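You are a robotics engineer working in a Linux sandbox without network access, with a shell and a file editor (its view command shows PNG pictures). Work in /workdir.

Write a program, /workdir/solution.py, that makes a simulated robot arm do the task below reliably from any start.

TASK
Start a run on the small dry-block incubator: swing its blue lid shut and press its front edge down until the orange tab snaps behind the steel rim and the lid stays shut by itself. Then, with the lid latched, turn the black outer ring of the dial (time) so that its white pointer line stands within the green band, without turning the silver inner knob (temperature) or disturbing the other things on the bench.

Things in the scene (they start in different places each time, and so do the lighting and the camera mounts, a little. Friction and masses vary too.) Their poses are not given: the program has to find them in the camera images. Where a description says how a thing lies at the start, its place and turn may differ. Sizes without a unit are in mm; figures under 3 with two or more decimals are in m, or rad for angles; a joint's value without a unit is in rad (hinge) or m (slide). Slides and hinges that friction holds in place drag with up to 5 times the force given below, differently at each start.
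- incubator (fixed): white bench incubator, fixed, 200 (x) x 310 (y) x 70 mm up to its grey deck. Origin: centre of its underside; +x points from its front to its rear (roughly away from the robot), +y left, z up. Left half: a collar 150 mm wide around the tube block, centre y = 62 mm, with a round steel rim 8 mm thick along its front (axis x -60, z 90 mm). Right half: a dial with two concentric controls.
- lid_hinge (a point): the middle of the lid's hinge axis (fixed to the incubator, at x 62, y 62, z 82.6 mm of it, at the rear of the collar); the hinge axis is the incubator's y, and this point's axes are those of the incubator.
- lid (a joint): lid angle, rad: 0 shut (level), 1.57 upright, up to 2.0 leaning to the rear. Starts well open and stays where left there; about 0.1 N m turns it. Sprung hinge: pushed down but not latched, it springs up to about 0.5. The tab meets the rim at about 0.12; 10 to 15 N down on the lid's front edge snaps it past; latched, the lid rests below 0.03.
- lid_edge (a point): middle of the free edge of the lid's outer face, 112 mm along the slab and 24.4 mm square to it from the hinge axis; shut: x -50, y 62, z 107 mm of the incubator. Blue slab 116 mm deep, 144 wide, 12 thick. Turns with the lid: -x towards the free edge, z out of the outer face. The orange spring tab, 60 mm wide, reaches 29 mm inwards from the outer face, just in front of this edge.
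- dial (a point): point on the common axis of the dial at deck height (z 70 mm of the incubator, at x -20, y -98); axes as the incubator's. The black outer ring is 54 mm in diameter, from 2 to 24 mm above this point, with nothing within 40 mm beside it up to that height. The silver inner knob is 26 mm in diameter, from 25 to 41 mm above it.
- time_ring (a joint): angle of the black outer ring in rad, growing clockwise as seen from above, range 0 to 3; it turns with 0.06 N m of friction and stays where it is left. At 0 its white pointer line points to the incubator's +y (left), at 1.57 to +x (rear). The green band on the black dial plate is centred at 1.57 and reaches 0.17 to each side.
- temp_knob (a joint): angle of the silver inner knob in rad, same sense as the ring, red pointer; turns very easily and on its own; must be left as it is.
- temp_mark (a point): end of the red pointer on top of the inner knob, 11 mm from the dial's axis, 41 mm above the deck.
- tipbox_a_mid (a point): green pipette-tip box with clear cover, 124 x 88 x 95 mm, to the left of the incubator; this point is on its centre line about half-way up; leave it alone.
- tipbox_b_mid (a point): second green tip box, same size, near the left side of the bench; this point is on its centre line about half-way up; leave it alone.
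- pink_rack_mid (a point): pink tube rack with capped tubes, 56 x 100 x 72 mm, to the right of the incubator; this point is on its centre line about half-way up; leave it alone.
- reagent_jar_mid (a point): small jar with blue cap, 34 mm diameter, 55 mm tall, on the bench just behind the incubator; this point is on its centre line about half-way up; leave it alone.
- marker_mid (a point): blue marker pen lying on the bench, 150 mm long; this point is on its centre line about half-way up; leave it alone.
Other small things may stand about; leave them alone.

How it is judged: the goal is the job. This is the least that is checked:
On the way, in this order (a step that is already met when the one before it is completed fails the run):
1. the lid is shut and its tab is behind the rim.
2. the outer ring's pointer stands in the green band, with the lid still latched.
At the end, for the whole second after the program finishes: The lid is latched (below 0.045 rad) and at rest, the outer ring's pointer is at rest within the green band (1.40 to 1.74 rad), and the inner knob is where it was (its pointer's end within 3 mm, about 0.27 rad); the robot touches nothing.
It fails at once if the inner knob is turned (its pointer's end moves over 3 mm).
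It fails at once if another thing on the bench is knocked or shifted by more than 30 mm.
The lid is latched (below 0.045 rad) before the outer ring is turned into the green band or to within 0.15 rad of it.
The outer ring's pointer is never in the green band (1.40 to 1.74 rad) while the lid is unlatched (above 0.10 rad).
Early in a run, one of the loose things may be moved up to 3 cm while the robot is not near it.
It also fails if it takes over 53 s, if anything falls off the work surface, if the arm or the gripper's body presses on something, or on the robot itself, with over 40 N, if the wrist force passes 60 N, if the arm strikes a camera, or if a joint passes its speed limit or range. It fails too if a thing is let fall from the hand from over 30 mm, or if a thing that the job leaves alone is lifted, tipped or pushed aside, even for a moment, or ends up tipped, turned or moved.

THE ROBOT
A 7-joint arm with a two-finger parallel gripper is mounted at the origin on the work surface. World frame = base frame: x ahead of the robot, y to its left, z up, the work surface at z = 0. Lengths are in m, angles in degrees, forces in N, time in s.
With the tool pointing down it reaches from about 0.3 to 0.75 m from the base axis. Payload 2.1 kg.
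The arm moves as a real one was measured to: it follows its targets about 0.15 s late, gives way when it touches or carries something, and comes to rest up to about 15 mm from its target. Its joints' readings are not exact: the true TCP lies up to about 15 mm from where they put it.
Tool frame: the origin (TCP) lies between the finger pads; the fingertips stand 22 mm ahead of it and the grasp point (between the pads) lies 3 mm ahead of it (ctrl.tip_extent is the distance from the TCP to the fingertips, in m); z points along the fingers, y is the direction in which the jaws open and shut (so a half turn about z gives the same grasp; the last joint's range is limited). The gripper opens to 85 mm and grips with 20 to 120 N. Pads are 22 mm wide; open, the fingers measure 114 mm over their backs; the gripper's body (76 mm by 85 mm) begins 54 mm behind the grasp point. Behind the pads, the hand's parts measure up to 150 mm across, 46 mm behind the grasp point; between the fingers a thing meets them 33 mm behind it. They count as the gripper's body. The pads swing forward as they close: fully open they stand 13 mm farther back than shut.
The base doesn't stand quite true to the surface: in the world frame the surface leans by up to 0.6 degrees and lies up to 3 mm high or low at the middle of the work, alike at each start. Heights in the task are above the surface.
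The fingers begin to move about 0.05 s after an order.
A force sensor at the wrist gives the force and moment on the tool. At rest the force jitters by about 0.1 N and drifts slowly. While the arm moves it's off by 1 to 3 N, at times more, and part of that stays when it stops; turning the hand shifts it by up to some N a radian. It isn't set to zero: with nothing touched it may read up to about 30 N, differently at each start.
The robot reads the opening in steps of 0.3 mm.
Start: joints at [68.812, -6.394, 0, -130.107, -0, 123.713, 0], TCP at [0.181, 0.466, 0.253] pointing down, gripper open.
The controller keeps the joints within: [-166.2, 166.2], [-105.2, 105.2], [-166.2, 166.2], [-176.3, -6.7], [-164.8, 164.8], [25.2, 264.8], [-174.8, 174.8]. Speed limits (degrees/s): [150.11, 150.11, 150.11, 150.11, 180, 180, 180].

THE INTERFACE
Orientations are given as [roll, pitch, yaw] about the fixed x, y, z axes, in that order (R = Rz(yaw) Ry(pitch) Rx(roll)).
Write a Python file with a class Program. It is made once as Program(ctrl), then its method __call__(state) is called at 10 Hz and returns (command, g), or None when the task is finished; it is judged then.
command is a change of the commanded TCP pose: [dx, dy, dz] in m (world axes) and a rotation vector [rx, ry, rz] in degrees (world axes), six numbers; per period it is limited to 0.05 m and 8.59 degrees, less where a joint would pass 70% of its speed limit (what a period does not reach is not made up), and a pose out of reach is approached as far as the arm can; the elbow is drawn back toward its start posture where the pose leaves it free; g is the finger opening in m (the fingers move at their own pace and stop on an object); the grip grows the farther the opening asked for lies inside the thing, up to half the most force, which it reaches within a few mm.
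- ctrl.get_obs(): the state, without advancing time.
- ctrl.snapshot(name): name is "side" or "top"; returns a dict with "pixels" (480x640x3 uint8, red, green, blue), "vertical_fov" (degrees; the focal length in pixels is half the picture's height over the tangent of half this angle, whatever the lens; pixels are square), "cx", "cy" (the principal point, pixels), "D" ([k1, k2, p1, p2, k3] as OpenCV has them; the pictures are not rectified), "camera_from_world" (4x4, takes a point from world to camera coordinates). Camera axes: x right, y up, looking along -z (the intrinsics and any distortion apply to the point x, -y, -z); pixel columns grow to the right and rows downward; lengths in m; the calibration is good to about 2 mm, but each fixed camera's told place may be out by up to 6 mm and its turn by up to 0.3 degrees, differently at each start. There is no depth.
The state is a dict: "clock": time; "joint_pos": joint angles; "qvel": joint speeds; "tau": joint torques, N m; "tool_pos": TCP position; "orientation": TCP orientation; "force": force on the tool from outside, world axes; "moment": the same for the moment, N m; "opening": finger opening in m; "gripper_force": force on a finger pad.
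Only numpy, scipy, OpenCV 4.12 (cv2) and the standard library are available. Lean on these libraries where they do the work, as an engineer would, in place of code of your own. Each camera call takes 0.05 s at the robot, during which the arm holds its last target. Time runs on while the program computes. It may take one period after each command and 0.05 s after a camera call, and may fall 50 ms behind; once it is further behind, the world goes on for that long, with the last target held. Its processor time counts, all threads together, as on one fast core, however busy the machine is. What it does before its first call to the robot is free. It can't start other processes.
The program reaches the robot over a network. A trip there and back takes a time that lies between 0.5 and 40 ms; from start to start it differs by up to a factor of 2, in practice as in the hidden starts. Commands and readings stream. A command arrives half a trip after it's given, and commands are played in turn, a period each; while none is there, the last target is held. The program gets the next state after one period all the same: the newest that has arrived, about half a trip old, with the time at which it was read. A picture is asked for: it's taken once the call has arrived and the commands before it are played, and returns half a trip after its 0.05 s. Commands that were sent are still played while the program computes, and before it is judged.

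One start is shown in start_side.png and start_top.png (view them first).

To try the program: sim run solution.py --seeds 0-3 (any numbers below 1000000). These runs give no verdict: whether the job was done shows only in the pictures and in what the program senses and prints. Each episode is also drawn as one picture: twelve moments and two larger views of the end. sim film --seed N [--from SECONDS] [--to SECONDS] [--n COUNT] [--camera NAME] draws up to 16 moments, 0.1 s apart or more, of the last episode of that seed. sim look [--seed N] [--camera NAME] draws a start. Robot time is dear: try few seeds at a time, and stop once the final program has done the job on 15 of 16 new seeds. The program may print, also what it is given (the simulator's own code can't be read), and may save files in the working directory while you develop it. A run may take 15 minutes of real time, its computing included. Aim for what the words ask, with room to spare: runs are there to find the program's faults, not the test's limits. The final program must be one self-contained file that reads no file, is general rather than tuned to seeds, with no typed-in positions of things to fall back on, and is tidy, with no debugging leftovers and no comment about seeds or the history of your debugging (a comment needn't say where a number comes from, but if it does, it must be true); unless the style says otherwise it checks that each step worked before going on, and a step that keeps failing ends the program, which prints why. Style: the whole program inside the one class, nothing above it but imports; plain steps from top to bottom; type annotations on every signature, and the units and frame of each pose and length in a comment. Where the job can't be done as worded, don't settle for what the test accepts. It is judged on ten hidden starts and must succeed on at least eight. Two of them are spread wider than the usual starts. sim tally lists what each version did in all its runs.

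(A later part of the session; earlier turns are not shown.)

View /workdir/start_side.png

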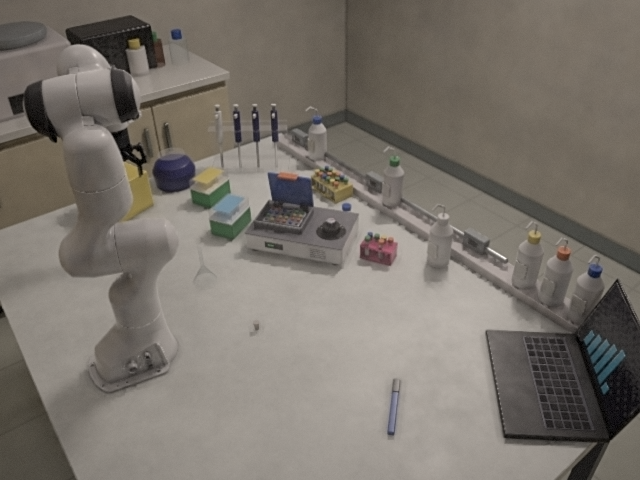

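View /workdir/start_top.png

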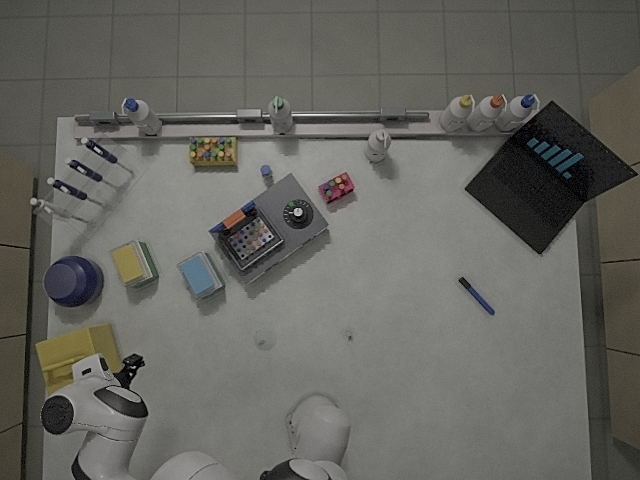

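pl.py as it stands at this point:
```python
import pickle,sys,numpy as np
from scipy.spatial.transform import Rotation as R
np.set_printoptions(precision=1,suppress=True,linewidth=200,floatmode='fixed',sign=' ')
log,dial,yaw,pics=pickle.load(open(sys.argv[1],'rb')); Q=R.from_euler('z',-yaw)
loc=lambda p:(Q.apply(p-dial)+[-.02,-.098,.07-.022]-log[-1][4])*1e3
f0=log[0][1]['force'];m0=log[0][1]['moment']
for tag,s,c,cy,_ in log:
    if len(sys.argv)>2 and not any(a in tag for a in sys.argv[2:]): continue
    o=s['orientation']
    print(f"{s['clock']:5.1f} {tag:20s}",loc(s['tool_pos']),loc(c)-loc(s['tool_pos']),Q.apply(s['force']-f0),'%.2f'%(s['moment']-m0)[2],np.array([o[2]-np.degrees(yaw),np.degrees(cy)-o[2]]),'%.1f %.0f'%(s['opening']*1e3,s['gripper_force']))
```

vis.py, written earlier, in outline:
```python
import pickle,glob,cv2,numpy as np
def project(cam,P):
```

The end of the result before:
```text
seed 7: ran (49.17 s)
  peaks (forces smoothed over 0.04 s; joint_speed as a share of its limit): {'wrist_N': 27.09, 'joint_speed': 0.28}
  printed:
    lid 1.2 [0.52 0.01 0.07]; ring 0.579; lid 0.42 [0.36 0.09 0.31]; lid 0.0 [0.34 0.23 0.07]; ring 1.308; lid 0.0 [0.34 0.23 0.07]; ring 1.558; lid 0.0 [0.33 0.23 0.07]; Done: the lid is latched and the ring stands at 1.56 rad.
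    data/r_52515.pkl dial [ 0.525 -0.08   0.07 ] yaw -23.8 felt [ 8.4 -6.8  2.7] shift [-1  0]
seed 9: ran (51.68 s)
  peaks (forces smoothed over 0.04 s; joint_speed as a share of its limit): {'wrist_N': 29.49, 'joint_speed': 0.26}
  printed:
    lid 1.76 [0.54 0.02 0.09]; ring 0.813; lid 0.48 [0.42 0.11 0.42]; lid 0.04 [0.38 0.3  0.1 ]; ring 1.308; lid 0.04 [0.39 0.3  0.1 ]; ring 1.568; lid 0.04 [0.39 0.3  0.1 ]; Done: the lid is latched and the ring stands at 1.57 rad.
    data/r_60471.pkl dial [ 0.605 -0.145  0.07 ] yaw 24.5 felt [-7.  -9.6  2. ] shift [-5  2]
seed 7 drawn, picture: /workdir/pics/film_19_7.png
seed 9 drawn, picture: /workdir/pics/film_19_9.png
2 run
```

```bash
cd /workdir; python3 pl.py data/r_60471.pkl | awk '$1>2.5 && $1<10' | awk 'NR%2'; sim film --seed 9 --from 3.5 --to 8.5 --n 6
cat > knob.py <<'E'
import pickle,sys,glob,cv2,numpy as np
from vis import samp
L=[]
for f in sys.argv[1:]:
    log,dial,yaw,pics=pickle.load(open(f,'rb')); t=[p for n,p in pics if n=='top']
    u,v=np.meshgrid(np.arange(.05,-.05,-.0005),np.arange(.05,-.05,-.0005),indexing='ij'); c,s=np.cos(yaw),np.sin(yaw)
    L.append(np.hstack([samp(p,p['pixels'],np.stack([dial[0]+c*u-s*v,dial[1]+s*u+c*v,u*0+.094],-1))[...,::-1] for p in(t[0],t[-1])]))
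    A=[]
    for p in(t[0],t[-1]):
        a=np.radians(np.arange(0,360,2.))[:,None]; r=np.linspace(.004,.009,6)
        q=samp(p,p['pixels'].astype('float32'),np.stack([dial[0]+r*np.cos(a),dial[1]+r*np.sin(a),a*r*0+.111],-1))
        red=(q[...,0]-q[...,1]).mean(1); w=(red-(red.max()+np.median(red))/2).clip(0); A.append(np.angle((w*np.exp(1j*a[:,0])).sum()))
    g=[l for l in log if l[1]['gripper_force']>40 and l[1]['opening']>.04]
    from scipy.spatial.transform import Rotation as R
    e=(R.from_euler('z',-yaw).apply(g[-1][1]['tool_pos']-dial)-log[-1][4]-[0,0,.022])*1e3 if g else None
    print(f,'knob change %.2f rad'%np.angle(np.exp(1j*(A[1]-A[0]))),'grip at',e.round(1),'open %.1f'%(g[-1][1]['opening']*1e3))
while len(L)%4: L.append(L[0]*0)
cv2.imwrite('/tmp/T.png',np.vstack([np.hstack(L[i:i+4]) for i in range(0,len(L),4)]))
E
python3 knob.py data/r_*.pkl
```

View /tmp/T.png

View /workdir/pics/film_19_9.png

```text
  2.6 swing_lid/move       [  21.3  308.2  236.8] [ 41.8 -47.2   0.9] [-0.6 -0.5  0.5] 0.04 [18.5 -3.9] 0.0 0
  2.8 swing_lid/move       [  43.3  266.7  238.1] [ 41.6 -45.7   0.7] [-0.2 -0.4  0.4] 0.03 [15.3 -3.7] 0.0 0
  3.0 swing_lid/move       [  64.2  227.3  238.7] [ 40.7 -43.0   1.1] [-0.1 -0.5  0.8] 0.04 [12.1 -3.4] 0.0 0
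  3.2 swing_lid/move       [  83.7  191.0  239.5] [ 39.0 -39.5   1.2] [-0.7 -0.3 -0.6] 0.03 [ 9.2 -3.0] 0.0 0
  3.4 swing_lid/move       [ 101.3  157.9  240.0] [ 36.6 -34.2   1.5] [-2.1 -0.7  1.7] 0.04 [ 6.5 -2.5] 0.0 0
  3.6 swing_lid/move       [ 116.5  128.8  240.4] [ 33.5 -27.4   1.8] [-0.9 -0.6 -1.3] 0.04 [ 4.2 -1.9] 0.0 0
  3.8 swing_lid/move       [ 129.7  106.2  240.4] [ 29.3 -21.2   2.2] [-1.0 -0.9 -1.2] 0.04 [ 2.4 -1.3] 0.0 0
  4.0 swing_lid/move       [ 139.9   88.9  240.2] [ 24.5 -13.9   2.6] [-0.6 -0.5 -0.4] 0.03 [ 0.9 -0.7] 0.0 0
  4.2 swing_lid/move       [ 146.9   77.6  240.1] [19.3 -6.0  2.9] [-0.6 -0.7  0.2] 0.04 [ 0.1 -0.1] 0.0 0
  4.4 move/hold            [ 150.7   73.1  239.8] [15.6 -1.4  3.1] [-0.8 -0.2 -0.2] 0.04 [-0.2  0.2] 0.0 0
  4.6 swing_lid/move       [ 152.0   73.8  239.8] [14.3 -2.1 -3.5] [-0.7 -0.1  0.3] 0.05 [-0.3  0.3] 0.0 0
  4.8 swing_lid/move       [ 152.6   74.2  237.4] [ 13.7  -2.6 -18.8] [-0.8 -1.1  0.6] 0.06 [-0.4  0.4] 0.0 0
  5.0 swing_lid/move       [ 154.1   73.3  222.8] [ 12.2  -1.6 -27.5] [-0.8  0.0  0.6] 0.05 [-0.5  0.5] 0.0 0
  5.2 swing_lid/move       [ 154.4   72.6  197.5] [ 11.8  -1.0 -23.6] [-1.0 -0.8  0.1] 0.06 [-0.5  0.5] 0.0 0
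  5.4 swing_lid/move       [ 154.7   72.4  174.3] [ 11.6  -0.7 -13.2] [ 0.2 -0.6 -0.2] 0.05 [-0.5  0.5] 0.0 0
  5.6 move/hold            [ 155.3   72.1  159.3] [10.9 -0.4  0.2] [-0.6 -0.4 -0.5] 0.05 [-0.5  0.5] 0.0 0
  5.8 swing_lid/move       [ 156.4   72.0  155.8] [ 8.2 -0.4  3.8] [-0.5 -0.5  0.3] 0.06 [-0.6  0.6] 0.0 0
  6.0 swing_lid/move       [ 156.7   72.1  155.8] [ 3.1 -0.4  4.3] [-0.9 -0.3 -0.4] 0.06 [-0.7  0.7] 0.0 0
  6.2 swing_lid/move       [ 156.3   71.4  155.5] [-4.5  0.3  5.3] [-0.6 -0.4 -0.3] 0.06 [-0.9  0.9] 0.0 0
  6.4 swing_lid/move       [ 153.2   69.8  154.7] [-12.1   1.9   7.3] [-0.5  0.1 -0.4] 0.05 [-0.6  0.6] 0.0 0
  6.6 swing_lid/move       [ 146.0   68.2  156.3] [-18.1   3.4   7.0] [ 0.2  0.4 -0.5] 0.05 [ 0.1 -0.1] 0.0 0
  6.8 swing_lid/move       [ 135.1   67.7  158.0] [-22.5   4.0   6.8] [-0.3 -0.5 -0.6] 0.05 [ 0.7 -0.7] 0.0 0
  7.0 swing_lid/move       [ 122.1   67.9  160.5] [-26.1   3.8   7.1] [ 0.5 -0.9  0.4] 0.02 [ 0.9 -0.9] 0.0 0
  7.2 swing_lid/move       [ 108.0   68.0  164.0] [-29.8   3.7   4.9] [ 0.8 -1.5  0.3] 0.01 [ 0.9 -0.9] -0.0 0
  7.4 swing_lid/move       [  90.8   68.4  166.1] [-30.9   3.3   3.0] [ 0.2 -1.5  0.5] 0.02 [ 0.9 -0.9] -0.0 0
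  7.6 swing_lid/move       [  72.9   68.9  165.9] [-31.0   2.7   0.9] [-0.2 -0.3  0.1] 0.03 [ 0.9 -0.9] -0.0 0
  7.8 swing_lid/move       [  56.2   69.0  164.8] [-30.9   2.6  -3.3] [ 1.2 -0.6 -0.1] 0.01 [ 1.0 -1.0] 0.0 1
  8.0 swing_lid/move       [  39.5   69.1  159.9] [-28.3   2.6  -6.2] [ 1.8 -0.9  0.2] 0.02 [ 1.0 -1.0] 0.0 1
  8.2 swing_lid/move       [  25.0   69.5  152.6] [-25.4   2.2  -7.5] [ 1.7 -1.0  0.5] 0.03 [ 1.0 -1.0] 0.0 1
  8.4 swing_lid/move       [  13.3   69.9  144.4] [-22.3   1.7  -7.7] [ 1.4 -0.7  0.5] 0.04 [ 1.0 -1.0] 0.0 1
  8.6 swing_lid/move       [   3.6   70.5  136.8] [-18.9   1.2  -7.0] [ 1.1 -0.6  1.1] 0.04 [ 1.0 -1.0] 0.0 1
  8.8 swing_lid/move       [ -4.0  71.0 130.8] [-17.4   0.6  -2.8] [ 1.0  0.0  0.9] 0.04 [ 1.0 -1.0] 0.0 1
  9.0 swing_lid/move       [ -9.7  70.9 127.2] [-14.9   0.7  -0.1] [ 0.8  0.2  0.5] 0.04 [ 1.0 -1.0] -0.0 1
  9.2 move/hold            [-13.1  70.5 125.4] [-11.9   1.1   1.6] [ 1.2  0.2  1.2] 0.05 [ 1.0 -1.0] -0.0 1
  9.4 latch_lid/touch      [-14.1  70.3 124.9] [-10.9   1.4  -2.0] [ 1.0  0.1  1.0] 0.05 [ 1.0 -1.0] -0.0 1
  9.6 latch_lid/touch      [-15.7  70.4 123.7] [-9.3  1.2 -4.7] [ 0.9 -0.9  1.1] 0.05 [ 1.0 -1.0] 0.0 1
  9.8 latch_lid/touch      [-18.4  71.0 121.4] [-6.6  0.7 -6.4] [ 0.7 -0.8  1.6] 0.04 [ 0.9 -0.9] 0.0 1
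picture: /workdir/pics/part_1_9.png
data/r_47543.pkl knob change 0.04 rad grip at [-1.3  1.2  6.4] open 51.5
data/r_52515.pkl knob change 0.04 rad grip at [1.2 1.5 7.6] open 51.2
data/r_54621.pkl knob change -0.05 rad grip at [-2.   1.6  7.3] open 51.2
data/r_60471.pkl knob change -0.02 rad grip at [-0.6  1.5  7.4] open 51.5
```

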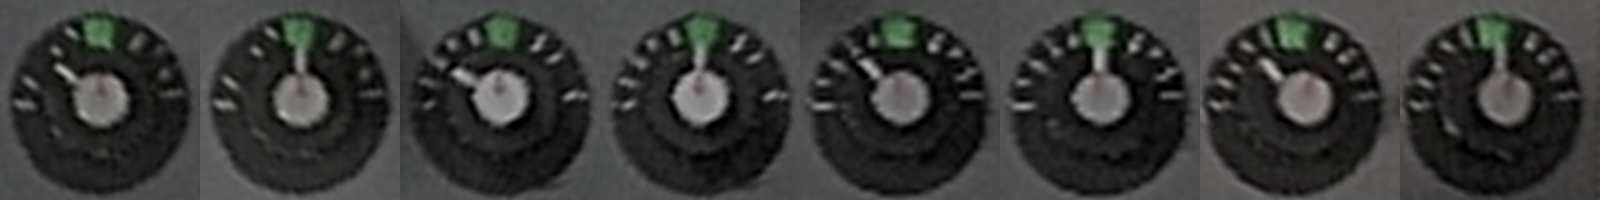

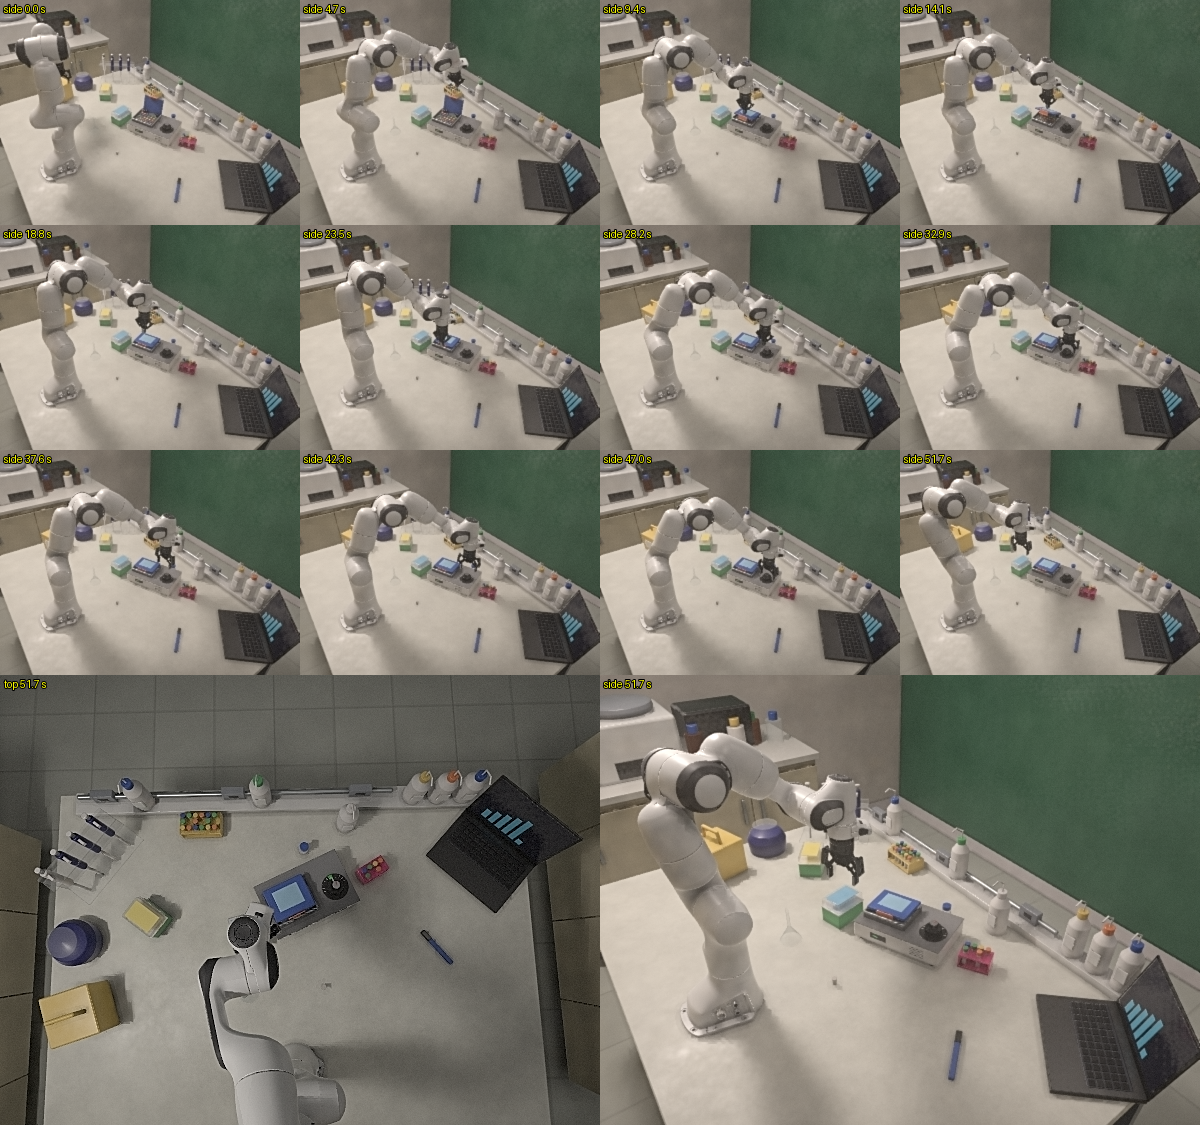

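```bash
cd /workdir; mkdir -p old; mv data/r_* old/; sim run dev.py --seeds 100-103 | grep -v drawn; python3 knob.py data/r_*.pkl; for f in data/r_*; do python3 pl.py $f latch_lid/touch | tail -1; done; cat solution.py; awk 'length>110' solution.py
```

```text
seed 100: ran (34.53 s, 0.07 s of it while the program computed)
  peaks (forces smoothed over 0.04 s; joint_speed as a share of its limit): {'wrist_N': 30.01, 'joint_speed': 0.3}
  printed:
    lid 1.76 [0.5  0.02 0.07]; ring 0.727; lid 0.0 [0.4  0.26 0.08]; ring 1.6; lid 0.0 [0.4  0.27 0.07]; Done: the lid is latched and the ring stands at 1.60 rad.
    data/r_48929.pkl dial [ 0.489 -0.054  0.07 ] yaw -29.8 felt [4.2 2.1 2.4] shift [-3  1]
seed 101: ran (33.45 s, 0.08 s of it while the program computed)
  peaks (forces smoothed over 0.04 s; joint_speed as a share of its limit): {'wrist_N': 30.81, 'joint_speed': 0.35}
  printed:
    lid 1.74 [0.55 0.01 0.11]; ring 0.754; lid 0.0 [0.47 0.31 0.1 ]; ring 1.603; lid 0.0 [0.47 0.3  0.11]; Done: the lid is latched and the ring stands at 1.60 rad.
    data/r_59887.pkl dial [ 0.599 -0.024  0.07 ] yaw 27.2 felt [  0.  -10.2   1.9] shift [0 1]
seed 102: ran (34.18 s)
  peaks (forces smoothed over 0.04 s; joint_speed as a share of its limit): {'wrist_N': 31.6, 'joint_speed': 0.4}
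  printed:
    lid 1.68 [0.48 0.01 0.05]; ring 0.601; lid 0.02 [0.38 0.26 0.05]; ring 1.577; lid 0.02 [0.39 0.26 0.05]; Done: the lid is latched and the ring stands at 1.58 rad.
    data/r_41694.pkl dial [ 0.417 -0.155  0.07 ] yaw -13.5 felt [ -0.2 -13.1   1.2] shift [0 4]
seed 103: ran (34.92 s, 0.05 s of it while the program computed)
  peaks (forces smoothed over 0.04 s; joint_speed as a share of its limit): {'wrist_N': 31.71, 'joint_speed': 0.42}
  printed:
    lid 1.3 [0.5  0.02 0.07]; ring 0.438; lid 0.0 [0.46 0.25 0.06]; ring 1.602; lid 0.0 [0.46 0.25 0.06]; Done: the lid is latched and the ring stands at 1.60 rad.
    data/r_46839.pkl dial [ 0.468 -0.19   0.07 ] yaw 5.8 felt [ -0.6 -20.2   1.2] shift [-2  0]
4 run
data/r_41694.pkl knob change 0.10 rad grip at [-2.3  2.   7.3] open 51.2
data/r_46839.pkl knob change 0.10 rad grip at [-1.3  1.   6.3] open 51.5
data/r_48929.pkl knob change 0.01 rad grip at [-2.2  2.3  7.3] open 51.2
data/r_59887.pkl knob change 0.15 rad grip at [-1.3  1.3  7.2] open 51.5
 11.2 latch_lid/touch      [-35.5  77.1 107.1] [  3.6  -2.1 -25.3] [-7.8 -0.0 25.1] 0.05 [ 1.0 -1.0] 0.0 12
 10.3 latch_lid/touch      [-34.3  84.4 107.1] [  2.9  -2.1 -25.3] [-8.7  1.3 25.1] 0.05 [-0.9  0.9] -0.0 13
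 11.8 latch_lid/touch      [-38.1  59.8 107.1] [  1.9   0.1 -28.5] [-6.8 -2.4 25.1] 0.07 [ 1.0 -1.0] 0.0 13
 10.8 latch_lid/touch      [-33.7  74.1 107.1] [  1.7  -1.8 -28.1] [-5.8  1.0 25.3] 0.10 [-1.0  1.0] -0.0 13
from collections.abc import Generator
from typing import Any

import cv2
import numpy as np
from numpy.typing import ArrayLike
from scipy import ndimage, optimize
from scipy.spatial.transform import Rotation


class Program:
    """Latch the incubator's lid, then turn its time ring into the green band.

    The top camera finds the incubator. Camera and arm together can be off by more than the open
    jaws clear the ring, so the fingers feel for the lid, the rim and the collar before they go
    near the dial. The hand's place is that of the shut fingers' tips. It points down, with tool x at
    its yaw; a tilt swings the tips out towards tool x.
    """

    Steps = Generator[tuple[np.ndarray, float], None, Any]  # yields one (command, opening) a period

    PERIOD = 0.1  # s
    TIME_LIMIT = 53.0  # s

    # The incubator (m, incubator frame).
    DIAL = np.array([-0.020, -0.098, 0.070])
    HINGE = np.array([0.062, 0.062, 0.0826])
    LID_TOP_Z = 0.107
    RIM_FRONT_X = -0.064
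    COLLAR_RIGHT_Y = -0.013
    CLEAR_Z = 0.245  # above the open lid
    # Its parts (m): the lid's from the hinge axis, the dial's from the dial point.
    LID_LENGTH = 0.112
    LID_FACE = 0.0244
    PLATE_RADIUS = 0.046
    RING_DIAMETER = 0.054
    RING_HEIGHT = 0.024
    # Angles (rad).
    BAND_CENTRE = 1.57
    RING_TOLERANCE = 0.10
    LID_SEEN_SHUT = 0.15  # an unlatched lid springs up to about 0.5

    # The hand (m): half the size of the shut fingertips along tool x and y, and the widest opening.
    FINGER_HALF_X = 0.011
    FINGER_HALF_Y = 0.0145
    OPEN = 0.085
    EASY_REACH = 0.70  # m from the base axis; farther out the hand tilts, so the arm need not stretch
    PRESS_FORCES = (22.0, 32.0)  # N on the lid, first and second try

    def __init__(self, ctrl: Any) -> None:
        self.ctrl = ctrl
        self.state = ctrl.get_obs()
        self.target = self.tip()  # commanded fingertip place (m, world frame)
        self.target_yaw = self.hand_yaw()  # commanded hand yaw (rad, world frame)
        self.target_tilt = 0.0  # commanded hand tilt from the vertical (rad)
        self.opening = self.OPEN  # commanded opening (m)
        self.force_zero = self.state["force"]  # the sensor's reading with nothing touched (N, world axes)
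        self.dial = np.zeros(3)  # dial point as the top camera has it (m, world frame)
        self.yaw = 0.0  # the incubator's yaw (rad, world frame)
        self.felt = np.zeros(3)  # felt place of the incubator minus its seen place (m, incubator axes)
        self.side_shift = np.zeros(2)  # lays the side picture on the top camera's findings (pixels)
        self.steps = self.run()

    def __call__(self, state: dict) -> tuple[np.ndarray, float] | None:
        self.state = state
        return next(self.steps, None)

    # ----------------------------------------------------------------- the job

    def run(self) -> Steps:
        """The job from top to bottom; a step that fails says why and ends it."""
        try:
            lid, ring = yield from self.survey()
            yield from self.latch_lid(lid)
            yield from self.feel_for_dial()
            yield from self.set_time(ring)
        except RuntimeError as error:
            print(f"Stopped: {error}.")
            yield from self.back_away()

    def survey(self) -> Steps:
        """Find the incubator; return the angles of its lid and its ring (rad)."""
        for _ in range(3):
            top = self.picture("top", 2)
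            found = self.find_dial(top)
            if found is not None:
                self.dial, bearing = found
                self.yaw = self.find_yaw(top, bearing)
                lid, ring = self.read_lid(top), self.read_ring(top)
                if lid is not None and ring is not None:
                    self.side_shift = self.align_side(self.picture("side", 1), lid)
                    return lid, ring
            yield from self.hold(0.3)
        raise RuntimeError("the top camera does not show the dial, its pointer and the lid")

    def latch_lid(self, lid: float) -> Steps:
        """Shut the lid from this angle (rad), press it, and see that it stays down."""
        self.opening = 0.0
        for force in self.PRESS_FORCES:
            yield from self.swing_lid(lid)
            pressed = yield from self.touch([0, 0, -1], 0.02, 0.080, force, "the lid")
            above = [pressed[0], pressed[1], 0.175]  # m, incubator frame; room for the lid to spring up
            yield from self.move([above], 0.09)
            lid = self.read_lid(self.picture("side", 1))
            if lid is None:
                raise RuntimeError("the side camera does not show the lid")
            if lid < self.LID_SEEN_SHUT:
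                self.felt[2] += pressed[2] - self.LID_TOP_Z
                return
        raise RuntimeError(f"the lid does not latch and stands at {lid:.2f} rad")

    def swing_lid(self, lid: float) -> Steps:
        """Go down behind the lid (at this angle, rad) and draw it forward until it is nearly shut."""
        # All places in m, incubator frame. The arc lies on the outer face and nears the free edge.
        angles = np.linspace(min(lid, np.pi / 2), 0.25, 15)
        along = np.interp(angles, [0.25, 1.2], [0.104, 0.085])
        arc = self.on_lid(angles, along, 0.0, self.LID_FACE) + [self.FINGER_HALF_X, 0, 0]
        edge, face = self.on_lid(lid, np.array([self.LID_LENGTH, along[0]]), 0.0, self.LID_FACE)
        behind = np.array([max(edge[0], face[0]) + self.FINGER_HALF_X + 0.030, face[1], face[2]])
        tilt = np.clip(4.0 * (np.hypot(*self.to_world(behind)[:2]) - self.EASY_REACH), 0, 0.4)  # rad
        behind[0] += (edge[2] - face[2]) * np.tan(tilt)
        over_front_edge = [-0.032, face[1], 0.129]

        yield from self.move([[*behind[:2], self.CLEAR_Z]], 0.16, yaw=self.yaw, tilt=tilt, rest=0.2)
        yield from self.move([behind], 0.08, tilt=tilt, rest=0.1)
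        yield from self.move([*arc, over_front_edge], 0.06, limit=30.0, rest=0.1)

    def feel_for_dial(self) -> Steps:
        """Touch the rim from the front and the collar from the right, to learn where they truly are."""
        # All places and lengths in m, incubator frame.
        low, high = 0.082, 0.135  # beside the collar, and above the shut lid
        x, y = self.RIM_FRONT_X - self.FINGER_HALF_X - 0.032, 0.045
        yield from self.move([[x, y, 0.150], [x, y, low]], 0.10)
        rim = yield from self.touch([1, 0, 0], 0.03, 0.080, 6.0, "the rim")
        self.felt[0] += rim[0] + self.FINGER_HALF_X - self.RIM_FRONT_X
        before_rim = [self.RIM_FRONT_X - self.FINGER_HALF_X - 0.016, y]
        yield from self.move([[*before_rim, low]], 0.07, rest=0.1)

        x, y = 0.038, self.COLLAR_RIGHT_Y - self.FINGER_HALF_Y - 0.038  # well to the rear of the dial
        yield from self.move([[*before_rim, high], [x, y, high], [x, y, low]], 0.10)
        collar = yield from self.touch([0, 1, 0], 0.03, 0.085, 6.0, "the collar")
        self.felt[1] += collar[1] + self.FINGER_HALF_Y - self.COLLAR_RIGHT_Y
        beside_collar = [x, self.COLLAR_RIGHT_Y - self.FINGER_HALF_Y - 0.018]
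        yield from self.move([[*beside_collar, low]], 0.07, rest=0.1)
        yield from self.move([[*beside_collar, high]], 0.09, rest=0.2)

        if np.abs(self.felt).max() > 0.035:
            raise RuntimeError(f"touch and camera disagree by {np.round(self.felt, 3)} m")

    def set_time(self, ring: float) -> Steps:
        """Turn the ring from this angle (rad) to the middle of the band, and see that it is there."""
        for _ in range(2):
            yield from self.turn_ring(self.BAND_CENTRE - ring)
            ring = yield from self.inspect()
            if abs(ring - self.BAND_CENTRE) < self.RING_TOLERANCE:
                print(f"Done: the lid is latched and the ring stands at {ring:.2f} rad.")
                return
            if self.state["clock"] > self.TIME_LIMIT - 14:  # s; no time for another try
                break
        raise RuntimeError(f"the ring stands at {ring:.2f} rad, off the middle of the band")

    def turn_ring(self, turn: float) -> Steps:
        """Grip the ring below the knob, turn it clockwise by this angle (rad), let go and rise."""
        # All places and lengths in m, incubator frame.
        above = self.DIAL + [0, 0, 0.062]
        around = self.DIAL + [0, 0, 0.006]  # the tips stand about 4 mm higher at the ring's width
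        self.opening = self.OPEN
        yield from self.move([above], 0.13, yaw=self.yaw + turn / 2)
        yield from self.settle(above, 0.004)
        yield from self.move([self.local(self.target) + around - above], 0.05, limit=10.0)
        yield from self.settle(around, 0.003)

        self.opening = self.RING_DIAMETER - 0.008
        yield from self.hold(0.8)
        if abs(self.state["opening"] - self.RING_DIAMETER) > 0.006:
            raise RuntimeError(f"the jaws shut to {self.state['opening']:.3f} m, which is not the ring")

        goal = self.hand_yaw() - turn  # rad, world frame
        yield from self.move([self.local(self.tip())], 0.05, yaw=goal, turn_rate=0.6, limit=35.0, rest=0.4)
        for _ in range(10):  # the wrist stops short against the ring's friction
            if abs(goal - self.hand_yaw()) < 0.012:
                break
            yield self.command(self.target, self.target_yaw + 0.25 * (goal - self.hand_yaw()))

        self.opening = self.OPEN
        yield from self.hold(0.6)
        yield from self.move([[*self.local(self.target)[:2], 0.150]], 0.08, rest=0.1)

    def inspect(self) -> Steps:
        """Move out of the top camera's view of the dial, check the lid, return the ring's angle (rad)."""
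        aside = np.array([0.42, max(0.65 * self.dial[1], self.dial[1]) + 0.19, 0.19])  # m, world frame
        for _ in range(2):
            yield from self.move([self.local(aside)], 0.18, yaw=self.yaw)
            ring = self.read_ring(self.picture("top", 2))
            if ring is not None:
                lid = self.read_lid(self.picture("side", 1))
                if lid is None or lid >= self.LID_SEEN_SHUT:
                    raise RuntimeError("the lid is no longer seen shut")
                return ring
            aside += [-0.04, 0.10, 0]
        raise RuntimeError("the top camera does not show the ring's pointer")

    def back_away(self) -> Steps:
        """Let go if the ring is held, and rise clear of the incubator."""
        if self.opening > 0:
            self.opening = self.OPEN
            yield from self.hold(0.5)
        clear = np.r_[self.tip()[:2], self.CLEAR_Z]  # m, world frame
        yield from self.move([self.local(clear)], 0.10, tilt=self.target_tilt, limit=np.inf)

    # ------------------------------------------------------------------ motion

    def tip(self) -> np.ndarray:
        """Measured fingertip place (m, world frame)."""
        hand = Rotation.from_euler("xyz", self.state["orientation"], degrees=True)
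        return self.state["tool_pos"] + hand.apply([0, 0, self.ctrl.tip_extent])

    def hand_yaw(self) -> float:
        """Measured hand yaw (rad, world frame)."""
        return float(np.radians(self.state["orientation"][2]))

    def load(self) -> float:
        """Size of the force on the hand (N), counted from the sensor's reading at the start."""
        return float(np.linalg.norm(self.state["force"] - self.force_zero))

    def command(self, place: np.ndarray, yaw: float, tilt: float = 0.0) -> tuple[np.ndarray, float]:
        """The command that sets the target to this place (m), yaw and tilt (rad), in the world frame."""
        old = Rotation.from_euler("xyz", [np.pi, -self.target_tilt, self.target_yaw])
        new = Rotation.from_euler("xyz", [np.pi, -tilt, yaw])
        finger = [0, 0, self.ctrl.tip_extent]  # m, tool frame
        shift = (place - new.apply(finger)) - (self.target - old.apply(finger))
        self.target, self.target_yaw, self.target_tilt = place, yaw, tilt
        return np.r_[shift, (new * old.inv()).as_rotvec(degrees=True)], self.opening

    def hold(self, seconds: float) -> Steps:
        """Keep the target."""
        for _ in range(round(seconds / self.PERIOD)):
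            yield np.zeros(6), self.opening

    def move(self, points: ArrayLike, speed: float, yaw: float | None = None, tilt: float = 0.0,
             turn_rate: float = 0.8, limit: float = 20.0, rest: float = 0.3) -> Steps:
        """Follow points (m, incubator frame) to a yaw and tilt (rad, world frame), easing in and out.

        speed (m/s) and turn_rate (rad/s) are means; rest (s) lets the arm catch up. A force more than
        limit (N) above the one at the outset ends the job.
        """
        path = np.vstack([self.target, self.to_world(np.array(points) + self.felt)])
        marks = np.r_[0, np.cumsum(np.linalg.norm(np.diff(path, axis=0), axis=1) + 1e-9)]
        first_yaw, first_tilt = self.target_yaw, self.target_tilt
        turn = 0.0 if yaw is None else yaw - first_yaw
        count = int(np.ceil(max(marks[-1] / speed, abs(turn) / turn_rate, 0.3) / self.PERIOD))
        allowed = self.load() + limit
        for share in (1 - np.cos(np.pi * np.arange(1, count + 1) / count)) / 2:
            place = np.array([np.interp(share * marks[-1], marks, axis) for axis in path.T])
            yield self.command(place, first_yaw + share * turn, first_tilt + share * (tilt - first_tilt))
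            if self.load() > allowed:
                raise RuntimeError(f"the hand met something at {np.round(self.tip(), 3)} m")
        yield from self.hold(rest)

    def settle(self, point: np.ndarray, tolerance: float) -> Steps:
        """Lead the target on until the sticking arm is within tolerance (m) of a point (m, incubator frame)."""
        goal = self.to_world(point + self.felt)
        for _ in range(15):
            if np.linalg.norm(goal - self.tip()) < tolerance:
                return
            yield self.command(self.target + 0.2 * (goal - self.tip()), self.target_yaw)
        if np.linalg.norm(goal - self.tip()) > 2 * tolerance:
            raise RuntimeError("the arm does not come to its place at the dial")

    def touch(self, direction: ArrayLike, speed: float, reach: float, force: float, what: str) -> Steps:
        """Advance (incubator axes, m/s, up to reach m) until a force (N) lasts for two periods.

        Returns the fingertips' place (m, incubator frame).
        """
        direction = Rotation.from_euler("z", self.yaw).apply(direction)
        free, loaded = self.state["force"], 0
        for _ in range(round(reach / speed / self.PERIOD)):
            yield self.command(self.target + direction * speed * self.PERIOD, self.target_yaw)
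            loaded = loaded + 1 if (free - self.state["force"]) @ direction > force else 0
            if loaded == 2:
                yield from self.hold(0.2)
                return self.local(self.tip())
        raise RuntimeError(f"the fingers did not meet {what}")

    # ------------------------------------------------------------------ vision

    def picture(self, name: str, count: int) -> dict:
        """A snapshot whose pixels are the mean of several, which lowers the noise."""
        shots = [self.ctrl.snapshot(name) for _ in range(count)]
        shot = {**shots[0], "pixels": np.mean([s["pixels"] for s in shots], axis=0, dtype=np.float32)}
        return self.shifted(shot, self.side_shift) if name == "side" else shot

    @staticmethod
    def shifted(shot: dict, shift: ArrayLike) -> dict:
        """The snapshot with its principal point moved (pixels)."""
        return {**shot, "cx": shot["cx"] + shift[0], "cy": shot["cy"] + shift[1]}

    @staticmethod
    def colours(shot: dict, points: np.ndarray) -> np.ndarray:
        """RGB seen at a grid of points (rows x columns x 3, m, world frame)."""
        pose = shot["camera_from_world"]
        p = points @ pose[:3, :3].T + pose[:3, 3]
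        x, y = -p[..., 0] / p[..., 2], p[..., 1] / p[..., 2]
        k1, k2, p1, p2, k3 = shot["D"]
        r2 = x * x + y * y
        radial = 1 + r2 * (k1 + r2 * (k2 + r2 * k3))
        focal = shot["pixels"].shape[0] / 2 / np.tan(np.radians(shot["vertical_fov"]) / 2)
        u = shot["cx"] + focal * (x * radial + 2 * p1 * x * y + p2 * (r2 + 2 * x * x))
        v = shot["cy"] + focal * (y * radial + 2 * p2 * x * y + p1 * (r2 + 2 * y * y))
        return cv2.remap(shot["pixels"], u.astype(np.float32), v.astype(np.float32), cv2.INTER_LINEAR)

    @staticmethod
    def polar(centre: np.ndarray, bearings: np.ndarray, radii: np.ndarray) -> np.ndarray:
        """Level grid (bearing x radius x 3, m, world frame) about a centre; bearings in rad."""
        rays = np.stack([np.cos(bearings), np.sin(bearings), 0 * bearings], axis=-1)
        return centre + rays[:, None] * radii[:, None]

    @staticmethod
    def tint(rgb: np.ndarray, channel: int) -> np.ndarray:
        """How far one channel stands above the two others, as a share of the brightness."""
        others = np.delete(rgb, channel, axis=-1).max(axis=-1)
        return (rgb[..., channel] - others) / (rgb.max(axis=-1) + 20)

    def find_dial(self, top: dict) -> tuple[np.ndarray, float] | None:
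        """Dial point (m, world frame) and bearing of the green band (rad, world frame)."""
        cell = 0.002  # m; the grid covers the arm's reach at deck height (world frame)
        x, y = np.meshgrid(np.arange(0.2, 0.85, cell), np.arange(-0.6, 0.6, cell), indexing="ij")
        grid = np.stack([x, y, np.full_like(x, self.DIAL[2])], axis=-1)
        shade = np.log(self.colours(top, grid).mean(axis=-1) + 10)

        # A dark disc with a bright middle, on a lighter ground (radii in m).
        r = np.hypot(*np.mgrid[-28:29, -28:29]) * cell
        knob, plate, deck = (cv2.filter2D(shade, -1, m / m.sum())
                             for m in (r < 0.011, (r > 0.020) & (r < 0.042), (r > 0.048) & (r < 0.056)))
        match = np.minimum(knob, deck) - plate

        # Of the best matches, the dial is the one with a green patch on the far side of its plate.
        bearings = np.radians(np.arange(-180, 180, 2.0))
        for _ in range(5):
            centre = grid[np.unravel_index(match.argmax(), match.shape)]
            match[np.hypot(x - centre[0], y - centre[1]) < self.PLATE_RADIUS] = -np.inf
            rgb = self.colours(top, self.polar(centre, bearings, np.linspace(0.034, 0.042, 5)))
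            green = ndimage.uniform_filter1d(self.tint(rgb, 1).mean(axis=1), 9, mode="wrap")
            if green.max() > 0.1 and np.median(green) < 0.05 and np.cos(bearings[green.argmax()]) > 0:
                return self.centre_plate(top, centre), float(bearings[green.argmax()])
        return None

    def centre_plate(self, top: dict, centre: np.ndarray) -> np.ndarray:
        """Refine the dial point (m, world frame) by fitting a circle to the plate's outline."""
        bearings = np.radians(np.arange(0, 360, 4.0))
        radii = self.PLATE_RADIUS + np.linspace(-0.005, 0.005, 41)  # m

        def misfit(circle: np.ndarray, outline: np.ndarray) -> np.ndarray:
            """Radial gaps of the outline from a circle: x and y off the centre, radius (m, world axes)."""
            return circle[0] * np.cos(bearings) + circle[1] * np.sin(bearings) + circle[2] - outline

        for _ in range(2):
            red = self.colours(top, self.polar(centre, bearings, radii))[..., 0]
            rise = ndimage.gaussian_filter1d(red, 4, axis=1, order=1, mode="nearest")
            edge = radii[rise.argmax(axis=1)]
            fit = optimize.least_squares(misfit, [0, 0, self.PLATE_RADIUS], args=(edge,),
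                                         loss="cauchy", f_scale=0.0005)
            centre = centre + [fit.x[0], fit.x[1], 0]
        return centre

    def find_yaw(self, top: dict, guess: float) -> float:
        """Yaw of the incubator (rad, world frame) that lays the deck's outline on the picture's edges."""
        along = np.linspace(0, 1, 50)[:, None, None]
        across = np.linspace(-0.004, 0.004, 17)[None, :, None]  # m
        sides = [((-0.1, -0.15), (-0.1, 0.15), (-1, 0)),        # start, end (m, incubator frame), outward
                 ((-0.095, -0.155), (0.095, -0.155), (0, -1)),
                 ((0.1, -0.15), (0.1, -0.03), (1, 0))]
        strips = np.concatenate([np.add(a, along * np.subtract(b, a)) + across * out for a, b, out in sides])
        strips = np.dstack([strips - self.DIAL[:2], np.zeros(strips.shape[:2])])

        def sharpness(yaw: float) -> float:
            """Summed step in brightness across the three sides at this yaw (rad, world frame)."""
            points = self.dial + strips @ Rotation.from_euler("z", yaw).as_matrix().T
            shade = np.log(self.colours(top, points).mean(axis=-1) + 10)
            profiles = shade.reshape(len(sides), -1, shade.shape[1]).mean(axis=1)
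            return float(np.abs(profiles[:, 4:] - profiles[:, :-4]).max(axis=1).sum())

        return float(max(guess + np.radians(np.arange(-14, 14.1, 0.25)), key=sharpness))

    def read_ring(self, top: dict) -> float | None:
        """Angle of the time ring (rad, as the task counts it), or None if no pointer shows."""
        angles = np.arange(-0.3, 3.3, 0.01)
        centre = self.dial + [0, 0, self.RING_HEIGHT]  # m, world frame
        radii = np.linspace(0.019, 0.025, 7)  # m; on the ring's top, clear of the knob
        points = self.polar(centre, self.yaw + np.pi / 2 - angles, radii)
        white = ndimage.gaussian_filter1d(self.colours(top, points).min(axis=-1).mean(axis=1), 4)
        white -= np.median(white)
        if white.max() < 25:
            return None
        weights = np.clip(white - white.max() / 2, 0, None) * (np.abs(angles - angles[white.argmax()]) < 0.25)
        return float(np.average(angles, weights=weights))

    def lid_points(self, angles: np.ndarray) -> tuple[np.ndarray, np.ndarray]:
        """Points of the tab and of the slab (angle x point x 3, m, world frame) at lid angles (rad)."""
        # In m from the hinge's middle: along the slab, to the left, out of its face.
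        tab = [(0.116, y, out) for y in np.linspace(-0.026, 0.026, 9) for out in np.linspace(0, 0.022, 5)]
        slab = [(along, y, 0.018) for y in (-0.066, -0.055, -0.044, 0.044, 0.055, 0.066)
                for along in np.linspace(0.05, 0.108, 7)]
        return tuple(self.to_world(self.on_lid(angles[:, None], *np.transpose(part))) for part in (tab, slab))

    def lid_match(self, shot: dict, tab: np.ndarray, slab: np.ndarray) -> np.ndarray:
        """How orange the tab's points look plus how blue the slab's, for each angle."""
        orange = self.tint(self.colours(shot, tab), 0).clip(0, 0.35).mean(axis=1)
        blue = self.tint(self.colours(shot, slab), 2).clip(0, 0.25).mean(axis=1)
        return orange + blue

    def read_lid(self, shot: dict) -> float | None:
        """Angle of the lid (rad), or None if it does not show."""
        angles = np.arange(0, 2.06, 0.02)
        match = ndimage.gaussian_filter1d(self.lid_match(shot, *self.lid_points(angles)), 1, mode="nearest")
        return float(angles[match.argmax()]) if match.max() > 0.15 else None

    def align_side(self, side: dict, lid: float) -> np.ndarray:
        """Shift (pixels) that makes the side picture show the lid where the top one does (angle in rad)."""
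        points = self.lid_points(np.array([lid]))
        shifts = np.mgrid[-8:9, -8:9].reshape(2, -1).T
        return shifts[np.argmax([self.lid_match(self.shifted(side, shift), *points) for shift in shifts])]

    # ---------------------------------------------------------------- geometry

    def on_lid(self, angle: ArrayLike, along: ArrayLike, aside: ArrayLike, out: ArrayLike) -> np.ndarray:
        """Points (m, incubator frame) given from the hinge: along the slab, to the left, out of its face."""
        c, s = np.cos(angle), np.sin(angle)
        parts = np.broadcast_arrays(s * out - c * along, aside, s * along + c * out)
        return self.HINGE + np.stack(parts, axis=-1)

    def to_world(self, points: np.ndarray) -> np.ndarray:
        """From the incubator frame to the world frame, as the top camera has it (m)."""
        return self.dial + (points - self.DIAL) @ Rotation.from_euler("z", self.yaw).as_matrix().T

    def local(self, place: np.ndarray) -> np.ndarray:
        """A place of the arm (m, world frame) in the incubator frame, corrected by what was felt."""
        return self.DIAL + Rotation.from_euler("z", -self.yaw).apply(place - self.dial) - self.felt
        """Lead the target on until the sticking arm is within tolerance (m) of a point (m, incubator frame)."""
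```

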